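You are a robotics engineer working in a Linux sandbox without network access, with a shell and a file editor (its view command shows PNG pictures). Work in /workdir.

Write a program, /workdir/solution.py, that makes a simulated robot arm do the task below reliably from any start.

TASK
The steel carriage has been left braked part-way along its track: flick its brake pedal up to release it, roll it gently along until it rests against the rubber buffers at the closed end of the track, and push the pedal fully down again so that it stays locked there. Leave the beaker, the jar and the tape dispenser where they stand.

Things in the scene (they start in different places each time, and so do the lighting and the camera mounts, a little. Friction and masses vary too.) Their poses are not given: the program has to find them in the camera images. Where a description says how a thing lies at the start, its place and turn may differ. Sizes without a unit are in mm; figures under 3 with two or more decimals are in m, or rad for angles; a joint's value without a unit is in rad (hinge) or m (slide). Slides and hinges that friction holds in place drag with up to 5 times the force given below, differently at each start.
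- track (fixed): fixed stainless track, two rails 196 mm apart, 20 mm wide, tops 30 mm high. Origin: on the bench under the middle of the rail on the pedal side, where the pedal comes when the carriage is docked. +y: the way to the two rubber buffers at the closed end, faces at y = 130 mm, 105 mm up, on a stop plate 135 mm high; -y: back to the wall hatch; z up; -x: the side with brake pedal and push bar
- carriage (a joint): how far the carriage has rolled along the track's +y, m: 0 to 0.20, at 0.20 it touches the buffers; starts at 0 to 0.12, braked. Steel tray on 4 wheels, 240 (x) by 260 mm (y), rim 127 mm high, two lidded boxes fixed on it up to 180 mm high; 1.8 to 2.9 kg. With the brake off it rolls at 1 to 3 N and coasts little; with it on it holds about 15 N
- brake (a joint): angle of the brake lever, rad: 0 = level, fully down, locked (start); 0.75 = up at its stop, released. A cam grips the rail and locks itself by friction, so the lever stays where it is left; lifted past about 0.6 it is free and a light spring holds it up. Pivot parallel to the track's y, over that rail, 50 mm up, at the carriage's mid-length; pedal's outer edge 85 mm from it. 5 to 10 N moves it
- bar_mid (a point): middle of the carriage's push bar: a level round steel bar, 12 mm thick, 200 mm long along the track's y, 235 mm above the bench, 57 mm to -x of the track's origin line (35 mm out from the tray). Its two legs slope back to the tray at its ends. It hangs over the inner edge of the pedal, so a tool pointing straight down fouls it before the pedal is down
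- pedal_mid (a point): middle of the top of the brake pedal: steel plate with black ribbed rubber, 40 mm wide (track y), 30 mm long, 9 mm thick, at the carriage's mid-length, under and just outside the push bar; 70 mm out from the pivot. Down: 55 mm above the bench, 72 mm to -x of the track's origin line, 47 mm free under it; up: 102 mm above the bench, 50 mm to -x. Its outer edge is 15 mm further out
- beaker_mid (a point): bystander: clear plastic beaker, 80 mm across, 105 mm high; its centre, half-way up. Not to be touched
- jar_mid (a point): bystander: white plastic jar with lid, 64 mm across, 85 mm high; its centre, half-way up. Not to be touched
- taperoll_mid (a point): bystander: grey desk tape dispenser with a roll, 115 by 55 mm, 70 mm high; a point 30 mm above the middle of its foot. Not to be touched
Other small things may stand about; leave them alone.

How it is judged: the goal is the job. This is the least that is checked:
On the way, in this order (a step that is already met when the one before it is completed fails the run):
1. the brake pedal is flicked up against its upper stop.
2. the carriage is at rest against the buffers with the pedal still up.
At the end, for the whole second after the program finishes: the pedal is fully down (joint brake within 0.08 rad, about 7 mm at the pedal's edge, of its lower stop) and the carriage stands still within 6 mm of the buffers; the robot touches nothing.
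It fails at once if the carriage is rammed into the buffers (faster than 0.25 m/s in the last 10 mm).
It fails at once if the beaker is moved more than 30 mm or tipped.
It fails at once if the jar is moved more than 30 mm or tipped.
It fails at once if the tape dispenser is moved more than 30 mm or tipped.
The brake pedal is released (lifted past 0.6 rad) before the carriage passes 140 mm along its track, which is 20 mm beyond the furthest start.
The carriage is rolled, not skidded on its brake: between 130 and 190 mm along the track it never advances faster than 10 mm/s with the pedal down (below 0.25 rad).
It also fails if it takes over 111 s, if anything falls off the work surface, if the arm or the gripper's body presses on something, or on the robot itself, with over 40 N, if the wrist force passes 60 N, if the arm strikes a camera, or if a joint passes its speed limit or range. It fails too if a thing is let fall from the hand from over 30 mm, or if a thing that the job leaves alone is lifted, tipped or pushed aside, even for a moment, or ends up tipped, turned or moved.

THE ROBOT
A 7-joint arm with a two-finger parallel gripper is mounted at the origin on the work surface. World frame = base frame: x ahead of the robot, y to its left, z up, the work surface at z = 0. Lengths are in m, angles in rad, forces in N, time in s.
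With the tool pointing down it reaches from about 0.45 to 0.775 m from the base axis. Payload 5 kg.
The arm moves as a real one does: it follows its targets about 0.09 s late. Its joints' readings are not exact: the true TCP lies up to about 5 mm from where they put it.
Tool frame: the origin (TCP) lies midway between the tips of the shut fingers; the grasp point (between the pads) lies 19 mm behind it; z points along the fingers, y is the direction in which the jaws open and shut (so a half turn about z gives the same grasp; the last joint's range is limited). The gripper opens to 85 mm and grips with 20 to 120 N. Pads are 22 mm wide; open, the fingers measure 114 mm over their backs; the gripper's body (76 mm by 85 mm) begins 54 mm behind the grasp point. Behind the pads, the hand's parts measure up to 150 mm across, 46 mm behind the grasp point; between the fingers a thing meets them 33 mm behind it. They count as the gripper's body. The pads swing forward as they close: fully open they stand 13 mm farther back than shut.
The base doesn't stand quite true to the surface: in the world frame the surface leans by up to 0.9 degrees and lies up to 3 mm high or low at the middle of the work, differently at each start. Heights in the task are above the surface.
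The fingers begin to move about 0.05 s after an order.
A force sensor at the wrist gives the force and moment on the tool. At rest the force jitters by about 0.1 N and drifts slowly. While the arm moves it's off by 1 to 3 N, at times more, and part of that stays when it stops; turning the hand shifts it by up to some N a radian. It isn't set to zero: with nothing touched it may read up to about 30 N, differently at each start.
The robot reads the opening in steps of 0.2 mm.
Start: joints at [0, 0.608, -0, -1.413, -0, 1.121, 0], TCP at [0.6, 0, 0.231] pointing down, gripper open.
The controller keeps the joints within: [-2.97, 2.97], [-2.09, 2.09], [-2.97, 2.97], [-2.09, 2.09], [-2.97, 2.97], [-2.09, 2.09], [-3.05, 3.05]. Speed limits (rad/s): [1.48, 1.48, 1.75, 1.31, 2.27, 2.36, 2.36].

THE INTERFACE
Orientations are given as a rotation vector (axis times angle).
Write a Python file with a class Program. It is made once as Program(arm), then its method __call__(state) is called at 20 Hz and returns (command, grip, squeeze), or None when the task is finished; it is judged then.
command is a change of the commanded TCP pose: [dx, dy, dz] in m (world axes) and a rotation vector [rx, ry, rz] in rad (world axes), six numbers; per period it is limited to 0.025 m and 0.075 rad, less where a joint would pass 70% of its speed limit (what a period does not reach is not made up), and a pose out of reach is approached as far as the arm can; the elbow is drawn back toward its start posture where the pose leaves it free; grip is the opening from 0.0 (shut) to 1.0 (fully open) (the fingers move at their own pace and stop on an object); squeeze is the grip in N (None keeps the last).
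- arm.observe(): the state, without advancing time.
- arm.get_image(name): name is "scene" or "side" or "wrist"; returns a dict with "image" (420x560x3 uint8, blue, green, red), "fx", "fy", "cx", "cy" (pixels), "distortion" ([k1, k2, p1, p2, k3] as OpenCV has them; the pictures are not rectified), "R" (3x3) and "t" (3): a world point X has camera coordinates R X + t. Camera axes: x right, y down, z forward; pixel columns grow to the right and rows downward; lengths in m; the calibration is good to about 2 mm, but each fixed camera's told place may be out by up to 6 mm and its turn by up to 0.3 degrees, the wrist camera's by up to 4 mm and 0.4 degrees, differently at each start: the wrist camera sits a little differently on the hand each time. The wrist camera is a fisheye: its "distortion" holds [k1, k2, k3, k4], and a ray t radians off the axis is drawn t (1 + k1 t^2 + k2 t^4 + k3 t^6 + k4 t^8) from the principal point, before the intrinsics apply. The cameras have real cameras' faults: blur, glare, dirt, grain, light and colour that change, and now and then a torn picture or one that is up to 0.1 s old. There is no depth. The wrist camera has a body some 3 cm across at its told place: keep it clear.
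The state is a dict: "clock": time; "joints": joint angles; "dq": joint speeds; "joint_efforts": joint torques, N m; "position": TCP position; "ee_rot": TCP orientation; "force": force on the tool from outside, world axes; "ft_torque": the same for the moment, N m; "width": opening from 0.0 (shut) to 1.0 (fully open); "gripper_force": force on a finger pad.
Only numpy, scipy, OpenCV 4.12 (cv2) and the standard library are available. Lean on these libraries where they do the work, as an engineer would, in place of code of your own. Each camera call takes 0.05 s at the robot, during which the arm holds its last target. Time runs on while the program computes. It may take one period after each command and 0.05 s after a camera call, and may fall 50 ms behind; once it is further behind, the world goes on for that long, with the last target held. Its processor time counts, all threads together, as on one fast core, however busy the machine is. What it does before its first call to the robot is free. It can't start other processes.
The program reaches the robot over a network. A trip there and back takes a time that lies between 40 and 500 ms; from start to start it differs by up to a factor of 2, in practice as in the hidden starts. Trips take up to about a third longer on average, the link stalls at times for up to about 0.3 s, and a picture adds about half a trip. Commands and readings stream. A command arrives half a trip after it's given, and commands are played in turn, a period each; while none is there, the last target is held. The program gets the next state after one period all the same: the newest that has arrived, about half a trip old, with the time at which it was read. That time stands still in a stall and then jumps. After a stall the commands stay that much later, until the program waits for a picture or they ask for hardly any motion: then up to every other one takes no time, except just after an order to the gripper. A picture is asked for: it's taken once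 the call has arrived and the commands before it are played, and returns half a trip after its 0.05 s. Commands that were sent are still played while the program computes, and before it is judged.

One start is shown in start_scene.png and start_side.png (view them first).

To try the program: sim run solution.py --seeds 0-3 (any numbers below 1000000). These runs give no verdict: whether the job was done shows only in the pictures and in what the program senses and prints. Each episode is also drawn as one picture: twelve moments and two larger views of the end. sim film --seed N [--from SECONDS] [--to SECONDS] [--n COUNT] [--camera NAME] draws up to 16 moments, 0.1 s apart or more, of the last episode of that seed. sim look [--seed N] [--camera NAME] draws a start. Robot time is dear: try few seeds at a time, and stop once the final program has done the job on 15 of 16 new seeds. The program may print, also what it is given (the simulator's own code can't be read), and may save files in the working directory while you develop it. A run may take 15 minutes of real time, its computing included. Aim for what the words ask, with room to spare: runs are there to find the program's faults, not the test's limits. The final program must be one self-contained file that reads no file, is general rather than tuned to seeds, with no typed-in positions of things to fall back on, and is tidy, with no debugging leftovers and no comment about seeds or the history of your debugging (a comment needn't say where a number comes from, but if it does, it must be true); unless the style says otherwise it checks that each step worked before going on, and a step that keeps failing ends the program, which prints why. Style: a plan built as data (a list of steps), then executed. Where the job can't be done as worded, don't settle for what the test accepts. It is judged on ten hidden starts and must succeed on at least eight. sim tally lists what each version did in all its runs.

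View /workdir/start_scene.png

View /workdir/start_side.png

```bash
cd /workdir; ls -la; sim --help; sim run --help; sim look --help; sim film --help; nproc; python3 -V
```

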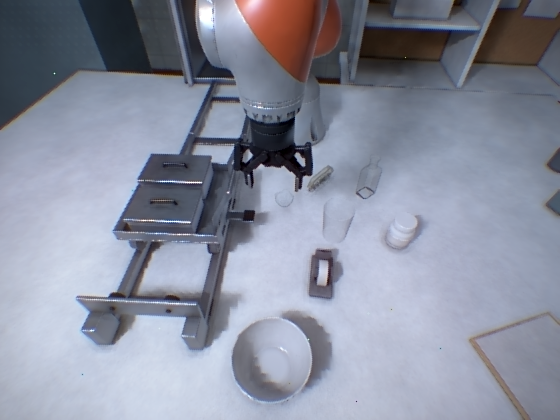

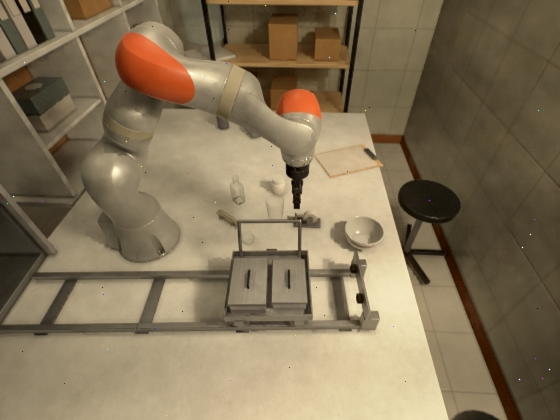

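```text
total 548
drwxr-xr-x  3 agent agent   4096 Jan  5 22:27 .
drwxr-xr-x 23 root  root    4096 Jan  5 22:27 ..
drwxr-xr-x  2 agent agent   4096 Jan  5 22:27 pics
-rw-r--r--  1 agent agent 258021 Jan  1  1970 start_scene.png
-rw-r--r--  1 agent agent 287051 Jan  1  1970 start_side.png
usage: sim [-h] {run,look,film,tally} ...

positional arguments:
  {run,look,film,tally}

options:
  -h, --help            show this help message and exit
usage: sim run [-h] [--seeds SEEDS] [--film] program

positional arguments:
  program

options:
  -h, --help     show this help message and exit
  --seeds SEEDS
  --film
usage: sim look [-h] [--seed SEED] [--camera CAMERA]

options:
  -h, --help       show this help message and exit
  --seed SEED
  --camera CAMERA
usage: sim film [-h] [--seed SEED] [--from START] [--to STOP] [--n N]
                [--camera CAMERA]

options:
  -h, --help       show this help message and exit
  --seed SEED
  --from START
  --to STOP
  --n N
  --camera CAMERA
4
Python 3.13.15
```

```bash
cd /workdir; for s in 0 1 2 3 4 5; do sim look --seed $s; done; sim look --seed 0 --camera wrist; ls pics; sim tally
```

```text
picture: /workdir/pics/look_1.png
picture: /workdir/pics/look_2.png
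picture: /workdir/pics/look_3.png
picture: /workdir/pics/look_4.png
picture: /workdir/pics/look_5.png
picture: /workdir/pics/look_6.png
picture: /workdir/pics/look_7.png
look_1.png
look_2.png
look_3.png
look_4.png
look_5.png
look_6.png
look_7.png
no runs yet
```

```bash
cd /workdir; python3 -c "
import cv2,numpy as np
I=[cv2.imread(f'pics/look_{i}.png') for i in range(1,8)]
print([i.shape for i in I])
cv2.imwrite('m.png',np.vstack([np.hstack(I[:3]),np.hstack(I[3:6])]))"
```

View /workdir/m.png

View /workdir/pics/look_7.png

```text
[(420, 560, 3), (420, 560, 3), (420, 560, 3), (420, 560, 3), (420, 560, 3), (420, 560, 3), (420, 560, 3)]
```

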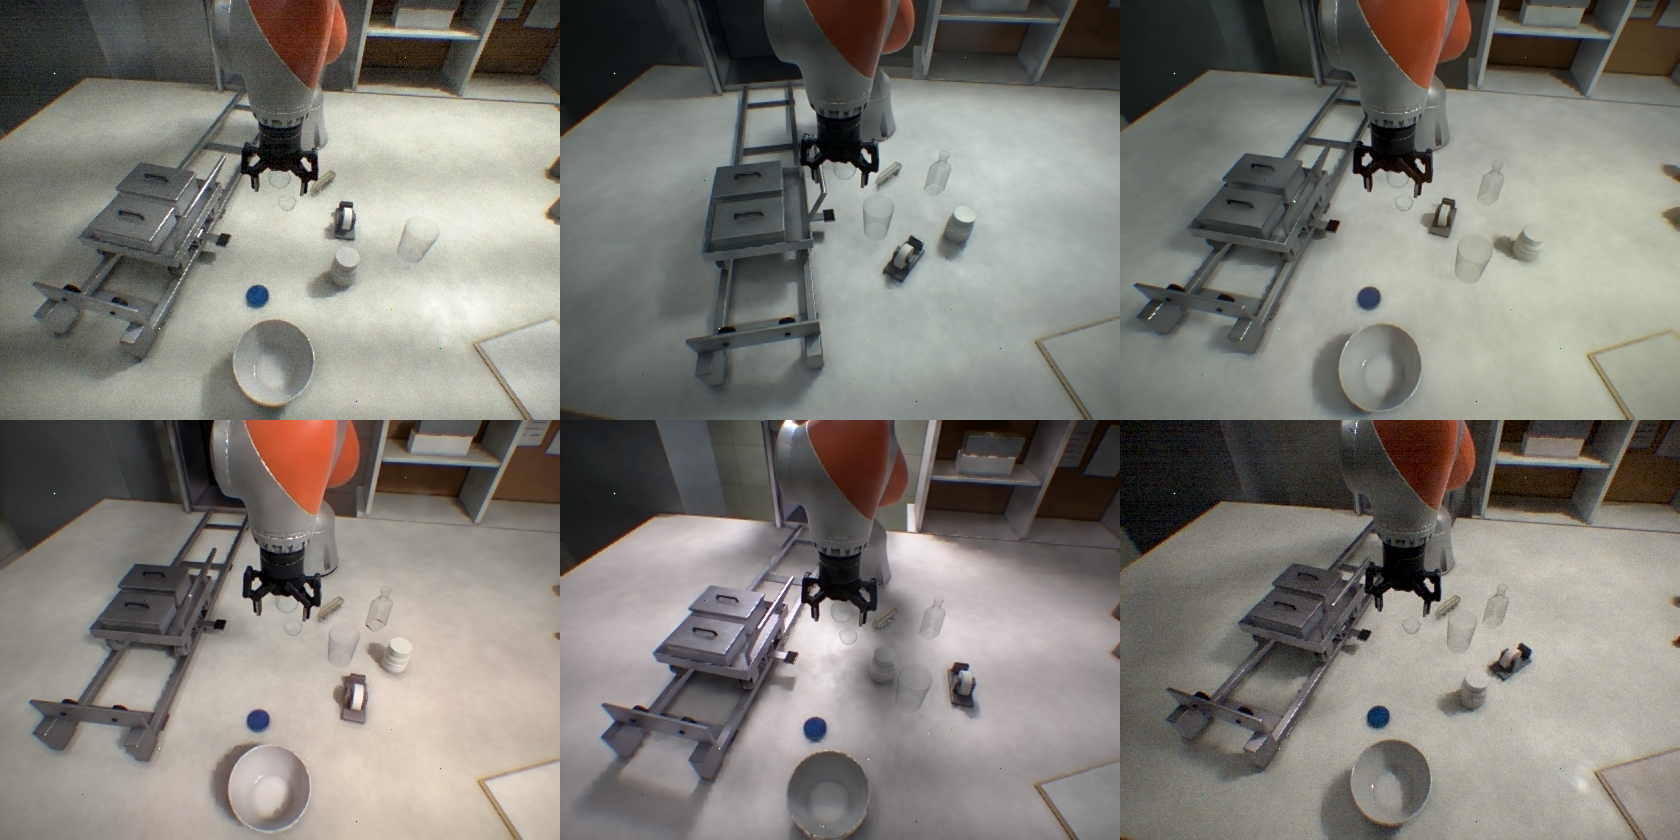

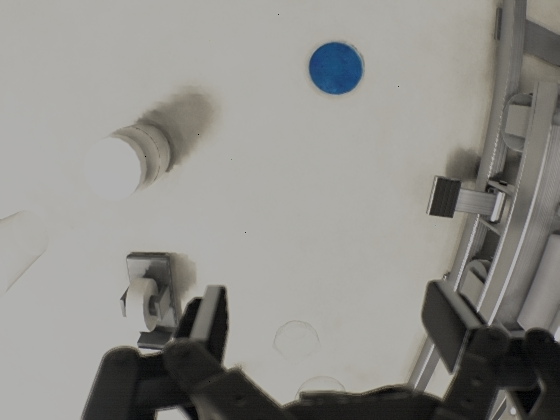

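```bash
cd /workdir; mkdir -p data; cat > collect.py <<'E'
import numpy as np, pickle, time
from scipy.spatial.transform import Rotation as Ro
class Program:
    def __init__(s,arm):
        s.arm=arm; s.g=s.run(); s.rec=[]
    def __call__(s,st):
        s.st=st
        return next(s.g,None)
    def snap(s,n):
        t0=s.arm.observe()['clock']; im=s.arm.get_image(n); st=s.arm.observe(); s.rec.append((n,im,st)); print(n,t0,st['clock'])
    def move(s,p,R,T,g):
        n=int(T*20); d=np.r_[np.array(p)-s.p,(R*s.R.inv()).as_rotvec()]
        u=np.linspace(0,1,n+1); u=np.diff(u*u*(3-2*u))
        for k in u: yield d*k,g,None
        s.p=np.array(p); s.R=R
        for k in range(8): yield np.zeros(6),g,None
    def run(s):
        st=s.st; print(st)
        s.p=np.array(st['position']); s.R=R0=Ro.from_rotvec(st['ee_rot'])
        for n in('scene','side','wrist'): s.snap(n)
        yield from s.move([.6,0,.33],R0,1,1.)
        for n in('scene','side','wrist'): s.snap(n)
        yield from s.move([.6,-.14,.33],R0,1,1.)
        s.snap('wrist')
        yield from s.move([.6,-.04,.30],Ro.from_rotvec([0,0,-np.pi/2])*R0,2,0.)
        for n in('scene','side','wrist'): s.snap(n)
        pickle.dump(s.rec,open('data/c_%d.pkl'%(abs(s.rec[0][1]['t'][0])*1e7),'wb'))
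        print('c_%d'%(abs(s.rec[0][1]['t'][0])*1e7))
E
sim run collect.py --seeds 0-3; ls data pics
```

```text
seed 0: ran (9.35 s)
  peaks (forces smoothed over 0.04 s; joint_speed as a share of its limit): {'wrist_N': 1.44, 'joint_speed': 0.52}
  printed:
    {'clock': 0.0, 'joints': array([-6.07826246e-06,  6.07796853e-01,  1.17741249e-05, -1.41319735e+00,
           -1.46005837e-07,  1.12058198e+00,  1.13478962e-05]), 'dq': array([-6.86791466e-04, -8.62175384e-05, -7.94340607e-04, -1.36652468e-04,
            4.43475062e-04,  7.51237198e-04,  7.55952151e-05]), 'joint_efforts': array([-4.90189524e-01, -5.80054164e+01, -7.22757749e-01,  2.39686323e+01,
           -6.68268187e-01, -2.27887866e-02,  8.29044920e-03]), 'position': array([5.99994650e-01, 2.97813385e-06, 2.31323937e-01]), 'ee_rot': array([-3.14158606e+00,  1.20907152e-05, -2.58735542e-05]), 'force': array([  7.62650235,  14.65419291, -24.54552069]), 'ft_torque': array([ 0.26982836, -0.19026954, -0.03250305]), 'gripper_force': 0.0, 'width': 0.999718969555035}
    scene 0.0 0.2
    side 0.2 0.4833
    wrist 0.4833 0.775
    scene 2.175 2.4583
    side 2.4583 2.7417
    wrist 2.7417 3.0167
    wrist 4.4167 4.7
    scene 7.1083 7.4083
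    side 7.4083 7.6833
    wrist 7.6833 7.975
    c_695767
seed 1: ran (8.92 s)
  peaks (forces smoothed over 0.04 s; joint_speed as a share of its limit): {'wrist_N': 1.44, 'joint_speed': 0.52}
  printed:
    {'clock': 0.0, 'joints': array([ 1.37731166e-06,  6.07803558e-01,  1.48003487e-06, -1.41320462e+00,
            1.99248282e-06,  1.12060122e+00, -2.88959703e-06]), 'dq': array([-0.00069028, -0.00012369,  0.00075493,  0.00072689,  0.00031346,
            0.0012485 ,  0.00021589]), 'joint_efforts': array([ 3.76105651e-02, -5.75627341e+01, -4.56864642e-01,  2.41511594e+01,
           -6.41585653e-01, -5.30255206e-02,  7.99106691e-03]), 'position': array([5.99984582e-01, 2.20120000e-06, 2.31317295e-01]), 'ee_rot': array([-3.14159001e+00, -7.24899334e-06,  2.63088636e-05]), 'force': array([  2.18116218, -13.97308217,  -6.32947033]), 'ft_torque': array([-0.03429062,  0.07896389, -0.20996444]), 'gripper_force': 0.0, 'width': 0.999718969555035}
    scene 0.0 0.1833
    side 0.1833 0.4167
    wrist 0.4167 0.6583
    scene 2.05 2.3167
    side 2.3167 2.5417
    wrist 2.5417 2.775
    wrist 4.175 4.4417
    scene 6.8333 7.0833
    side 7.0833 7.325
    wrist 7.325 7.5667
    c_964733
seed 2: ran (10.18 s)
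  peaks (forces smoothed over 0.04 s; joint_speed as a share of its limit): {'wrist_N': 1.44, 'joint_speed': 0.52}
  printed:
    {'clock': 0.0, 'joints': array([ 1.09791188e-05,  6.07803858e-01,  6.11781518e-06, -1.41319803e+00,
           -5.94548023e-06,  1.12060732e+00,  1.55874745e-06]), 'dq': array([ 0.00039988,  0.00015231,  0.00049046, -0.00091845,  0.0004723 ,
           -0.00043105,  0.00012829]), 'joint_efforts': array([-6.09646323e-01, -5.81038054e+01, -7.90733400e-01,  2.39262416e+01,
           -6.69904742e-01, -1.39905881e-02, -1.27589378e-03]), 'position': array([5.99985838e-01, 8.44737798e-06, 2.31319488e-01]), 'ee_rot': array([ 3.14159079e+00,  2.67501353e-05, -2.60057342e-05]), 'force': array([ -0.57024913,  -5.32230166, -21.0650509 ]), 'ft_torque': array([ 0.36529169, -0.03155107, -0.00381965]), 'gripper_force': 0.0, 'width': 0.999718969555035}
    scene 0.0 0.2583
    side 0.2583 0.6333
    wrist 0.6333 0.9833
    scene 2.3667 2.7583
    side 2.7583 3.125
    wrist 3.125 3.5
    wrist 4.8833 5.2583
    scene 7.6667 8.05
    side 8.05 8.4083
    wrist 8.4083 8.775
    c_694462
seed 3: ran (10.05 s)
  peaks (forces smoothed over 0.04 s; joint_speed as a share of its limit): {'wrist_N': 1.44, 'joint_speed': 0.52}
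  printed:
    {'clock': 0.0, 'joints': array([ 3.98848663e-06,  6.07802513e-01, -1.16640863e-06, -1.41319889e+00,
            1.18738729e-05,  1.12059751e+00,  4.05858067e-06]), 'dq': array([ 3.69253420e-04,  3.76685504e-04, -2.75931604e-04, -6.92669481e-04,
            2.91328567e-04, -2.52642937e-04,  9.04306434e-06]), 'joint_efforts': array([-2.43389078e-01, -5.85281830e+01, -6.24424369e-01,  2.37417042e+01,
           -6.51249192e-01,  2.52007584e-02,  1.00819182e-02]), 'position': array([5.99988541e-01, 4.93365354e-06, 2.31319986e-01]), 'ee_rot': array([-3.14158263e+00,  9.73025298e-06,  9.83777880e-06]), 'force': array([ 6.91771551, -0.01224082,  0.67644792]), 'ft_torque': array([-0.00470204, -0.09815428,  0.00488428]), 'gripper_force': 0.0, 'width': 0.999718969555035}
    scene 0.0 0.25
    side 0.25 0.5917
    wrist 0.5917 0.9417
    scene 2.3417 2.7083
    side 2.7083 3.05
    wrist 3.05 3.3917
    wrist 4.8 5.15
    scene 7.55 7.9667
    side 7.9667 8.3083
    wrist 8.3083 8.65
    c_1093060
seed 0 drawn, picture: /workdir/pics/film_4_0.png
seed 1 drawn, picture: /workdir/pics/film_4_1.png
seed 2 drawn, picture: /workdir/pics/film_4_2.png
seed 3 drawn, picture: /workdir/pics/film_4_3.png
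4 run
data:
c_1093060.pkl
c_694462.pkl
c_695767.pkl
c_964733.pkl

pics:
film_4_0.png
film_4_1.png
film_4_2.png
film_4_3.png
look_1.png
look_2.png
look_3.png
look_4.png
look_5.png
look_6.png
look_7.png
```

```bash
cd /workdir/data; mv c_695767.pkl c0.pkl; mv c_964733.pkl c1.pkl; mv c_694462.pkl c2.pkl; mv c_1093060.pkl c3.pkl; cd ..; python3 -c "
import cv2,numpy as np,pickle
from scipy.spatial.transform import Rotation as Ro
np.set_printoptions(precision=4,suppress=True)
rows=[]
for s in range(4):
  r=pickle.load(open(f'data/c{s}.pkl','rb'))
  for n,im,st in r[:3]+r[-1:]:
    C=-im['R'].T@im['t']; print(n,C,[round(im[k],1) for k in('fx','fy','cx','cy')],im['distortion'])
    if n=='wrist':
      R=Ro.from_rotvec(st['ee_rot']).as_matrix(); print(' tool',R.T@(C-st['position']), (im['R']@R).ravel())
  rows.append(np.hstack([r[i][1]['image'] for i in(5,6,9)]))
cv2.imwrite('m.png',np.vstack(rows))
r=pickle.load(open(f'data/c3.pkl','rb'))
cv2.imwrite('m2.png',cv2.resize(np.hstack([r[i][1]['image'] for i in(7,8)]),None,fx=1.8,fy=1.8,interpolation=cv2.INTER_CUBIC))
"
```

View /workdir/m.png

View /workdir/m2.png

```text
scene [1.0618 0.0519 0.6694] [305.1, 305.1, 279.8, 209.8] [0. 0. 0. 0. 0.]
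side [ 0.5957 -0.8125  0.9768] [304.6, 304.6, 287.3, 210.5] [0. 0. 0. 0. 0.]
wrist [0.6836 0.0202 0.374 ] [366.9, 366.6, 279.5, 209.5] [-0.012  0.     0.     0.   ]
 tool [ 0.0836 -0.0202 -0.1427] [-0.0001  1.     -0.0002 -0.9473 -0.0001 -0.3204 -0.3204  0.0002  0.9473]
wrist [ 0.6202 -0.1236  0.4426] [366.9, 366.6, 279.5, 209.5] [-0.012  0.     0.     0.   ]
 tool [ 0.0836 -0.0202 -0.1427] [-0.0001  1.     -0.0002 -0.9473 -0.0001 -0.3204 -0.3204  0.0002  0.9473]
scene [1.054  0.0788 0.6607] [305.1, 305.1, 279.8, 209.8] [0. 0. 0. 0. 0.]
side [ 0.6241 -0.8061  0.9766] [304.6, 304.6, 287.3, 210.5] [0. 0. 0. 0. 0.]
wrist [0.6836 0.0202 0.374 ] [366.9, 366.6, 279.5, 209.5] [-0.012  0.     0.     0.   ]
 tool [ 0.0836 -0.0202 -0.1426] [-0.      1.     -0.0002 -0.9473 -0.0001 -0.3204 -0.3204  0.0002  0.9473]
wrist [ 0.6202 -0.1236  0.4427] [366.9, 366.6, 279.5, 209.5] [-0.012  0.     0.     0.   ]
 tool [ 0.0836 -0.0202 -0.1427] [-0.0001  1.     -0.0002 -0.9473 -0.0001 -0.3204 -0.3204  0.0001  0.9473]
scene [1.0324 0.0768 0.6624] [305.1, 305.1, 279.8, 209.8] [0. 0. 0. 0. 0.]
side [ 0.5943 -0.8062  0.9759] [304.6, 304.6, 287.3, 210.5] [0. 0. 0. 0. 0.]
wrist [0.6836 0.0202 0.374 ] [366.9, 366.6, 279.5, 209.5] [-0.012  0.     0.     0.   ]
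 tool [ 0.0836 -0.0202 -0.1427] [-0.0001  1.     -0.0002 -0.9473 -0.0001 -0.3204 -0.3204  0.0002  0.9473]
wrist [ 0.6202 -0.1236  0.4427] [366.9, 366.6, 279.5, 209.5] [-0.012  0.     0.     0.   ]
 tool [ 0.0836 -0.0202 -0.1427] [-0.0001  1.     -0.0002 -0.9473 -0.0001 -0.3204 -0.3204  0.0001  0.9473]
scene [1.0414 0.0814 0.6658] [305.1, 305.1, 279.8, 209.8] [0. 0. 0. 0. 0.]
side [ 0.5976 -0.7986  0.97  ] [304.6, 304.6, 287.3, 210.5] [0. 0. 0. 0. 0.]
wrist [0.6836 0.0202 0.374 ] [366.9, 366.6, 279.5, 209.5] [-0.012  0.     0.     0.   ]
 tool [ 0.0836 -0.0202 -0.1426] [-0.0001  1.     -0.0002 -0.9473 -0.0001 -0.3204 -0.3204  0.0002  0.9473]
wrist [ 0.6202 -0.1236  0.4427] [366.9, 366.6, 279.5, 209.5] [-0.012  0.     0.     0.   ]
 tool [ 0.0836 -0.0202 -0.1427] [-0.0001  1.     -0.0002 -0.9473 -0.0001 -0.3204 -0.3204  0.0002  0.9473]
```

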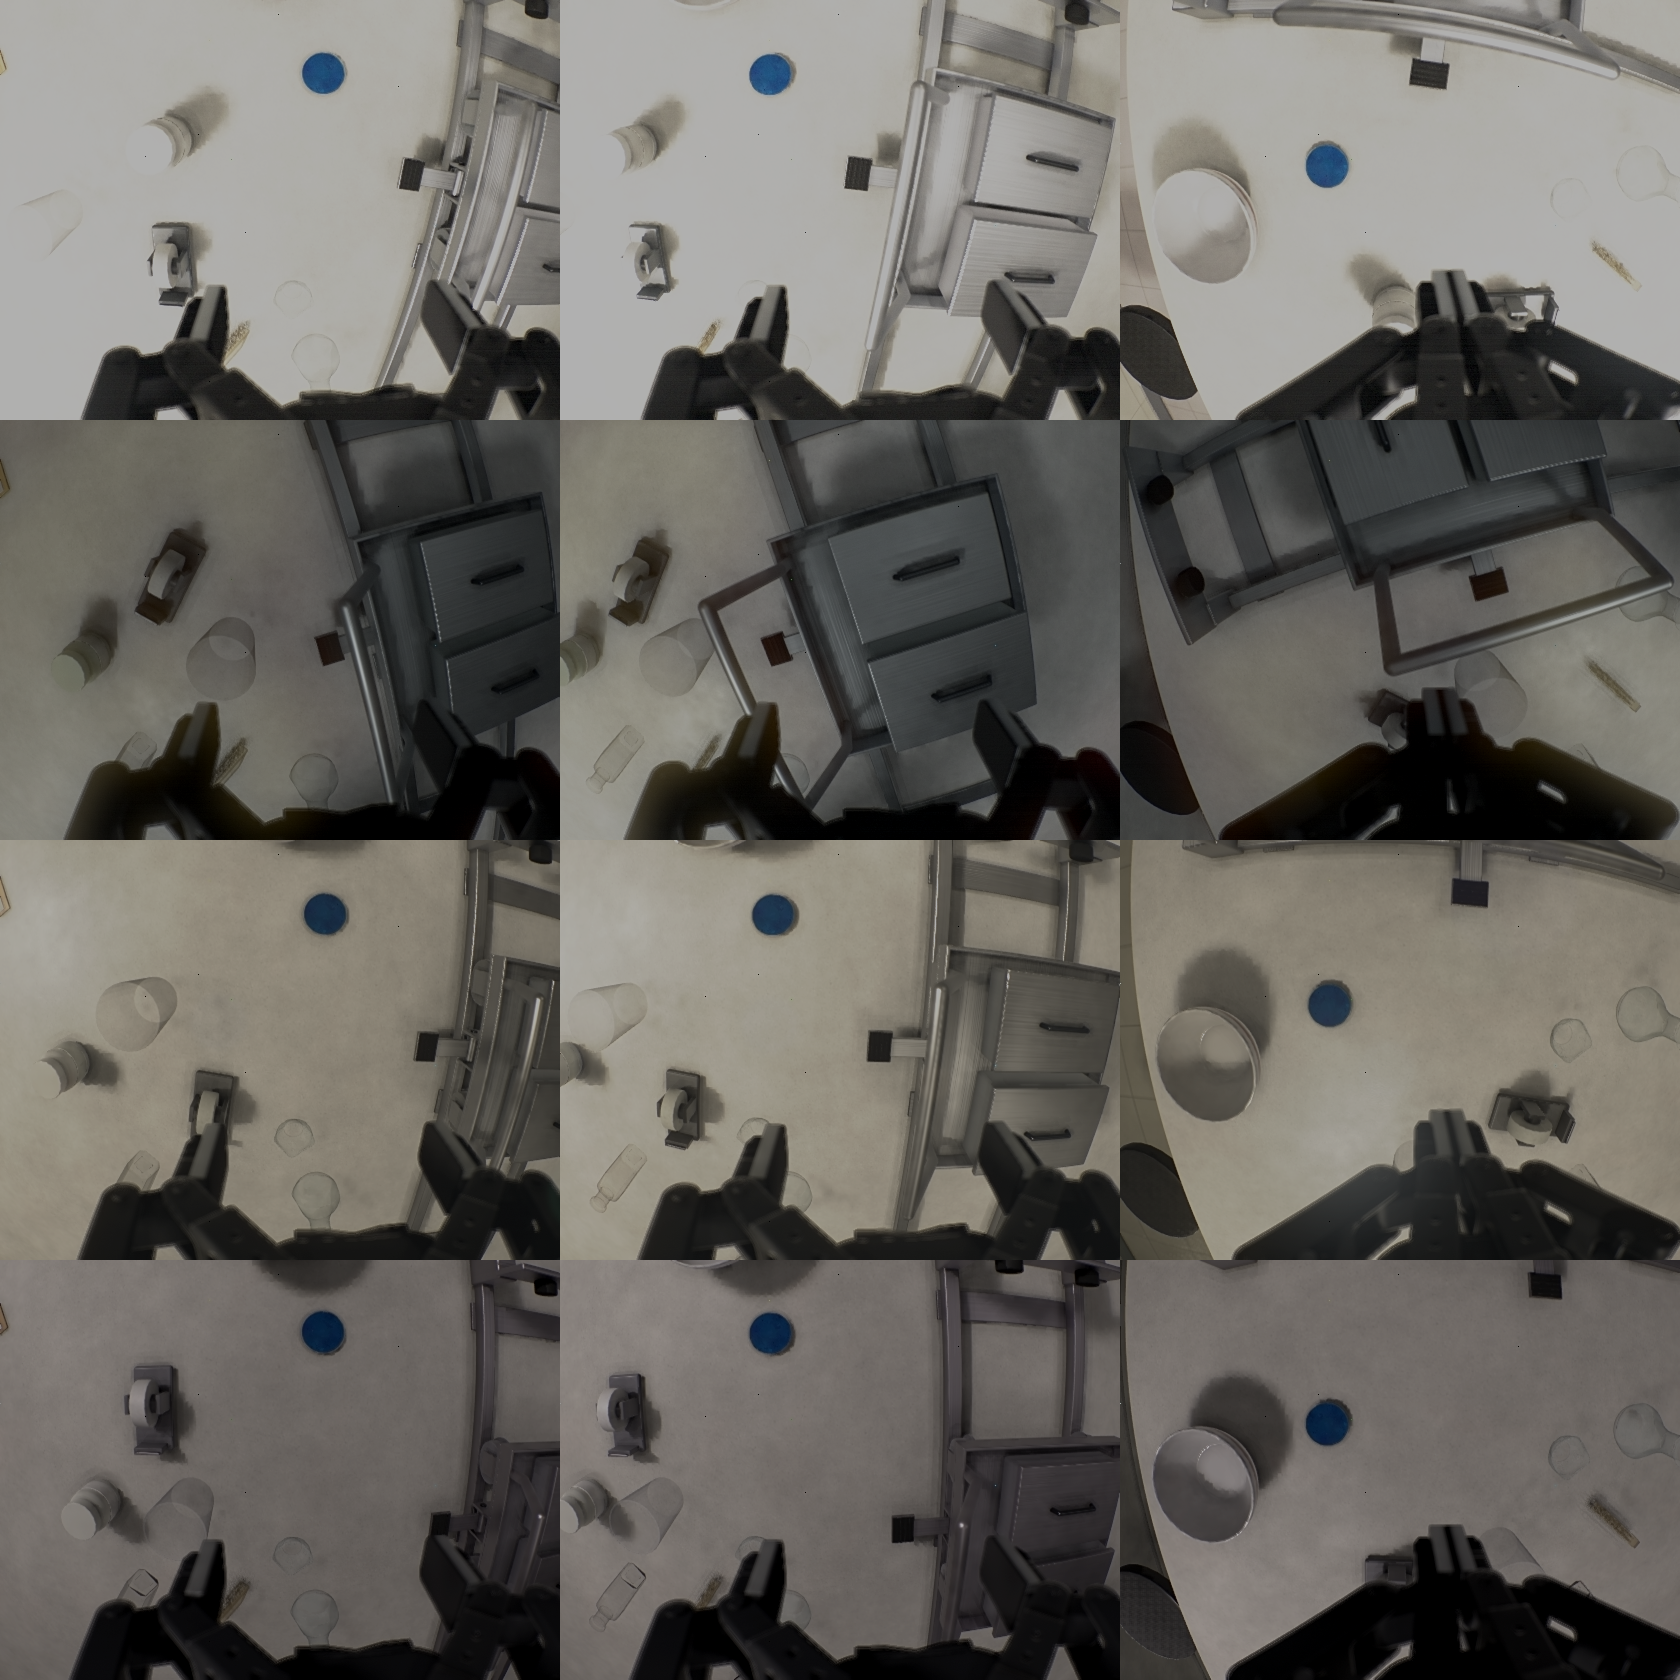

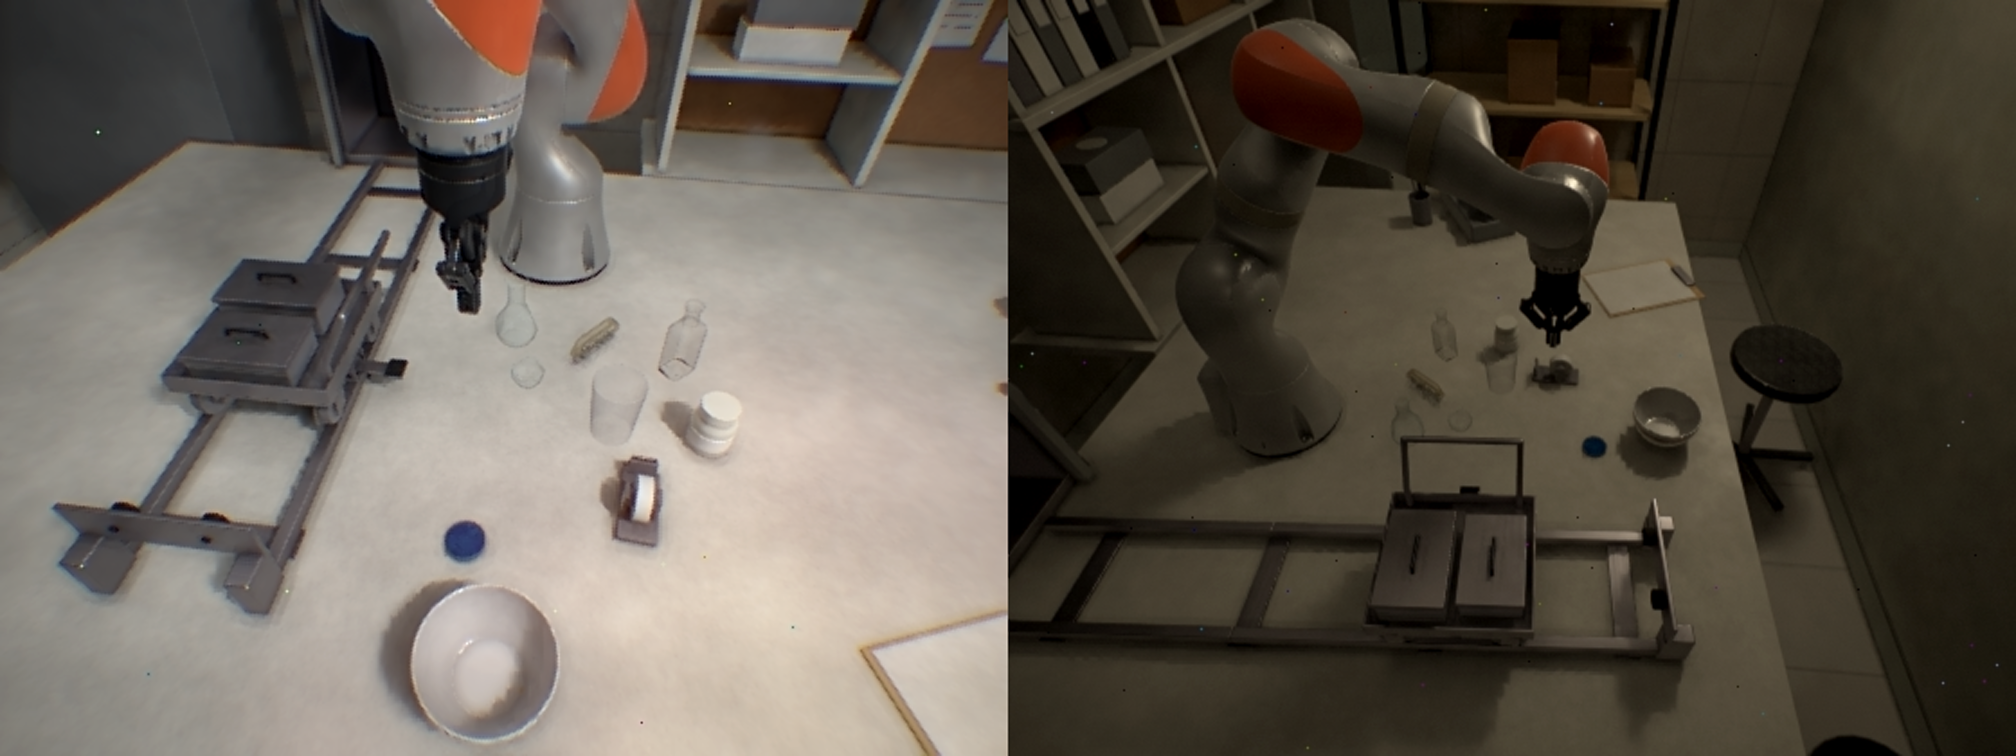

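```bash
cd /workdir; for s in $(seq 6 35); do sim look --seed $s --camera wrist; done | awk '{print $2}' > l.txt; python3 -c "
import cv2,numpy as np
I=[cv2.imread(l.strip()) for l in open('l.txt')]
J=[]
for k,i in enumerate(I):
  i=cv2.resize(i,None,fx=.68,fy=.68,interpolation=cv2.INTER_AREA); i=np.clip(i*(170/np.percentile(i,70)),0,255).astype('uint8'); cv2.putText(i,str(k+6),(5,20),0,.7,(0,0,255),2); J.append(i)
cv2.imwrite('m.png',np.vstack([np.hstack(J[k:k+5]) for k in range(0,30,5)]))"
```

View /workdir/m.png

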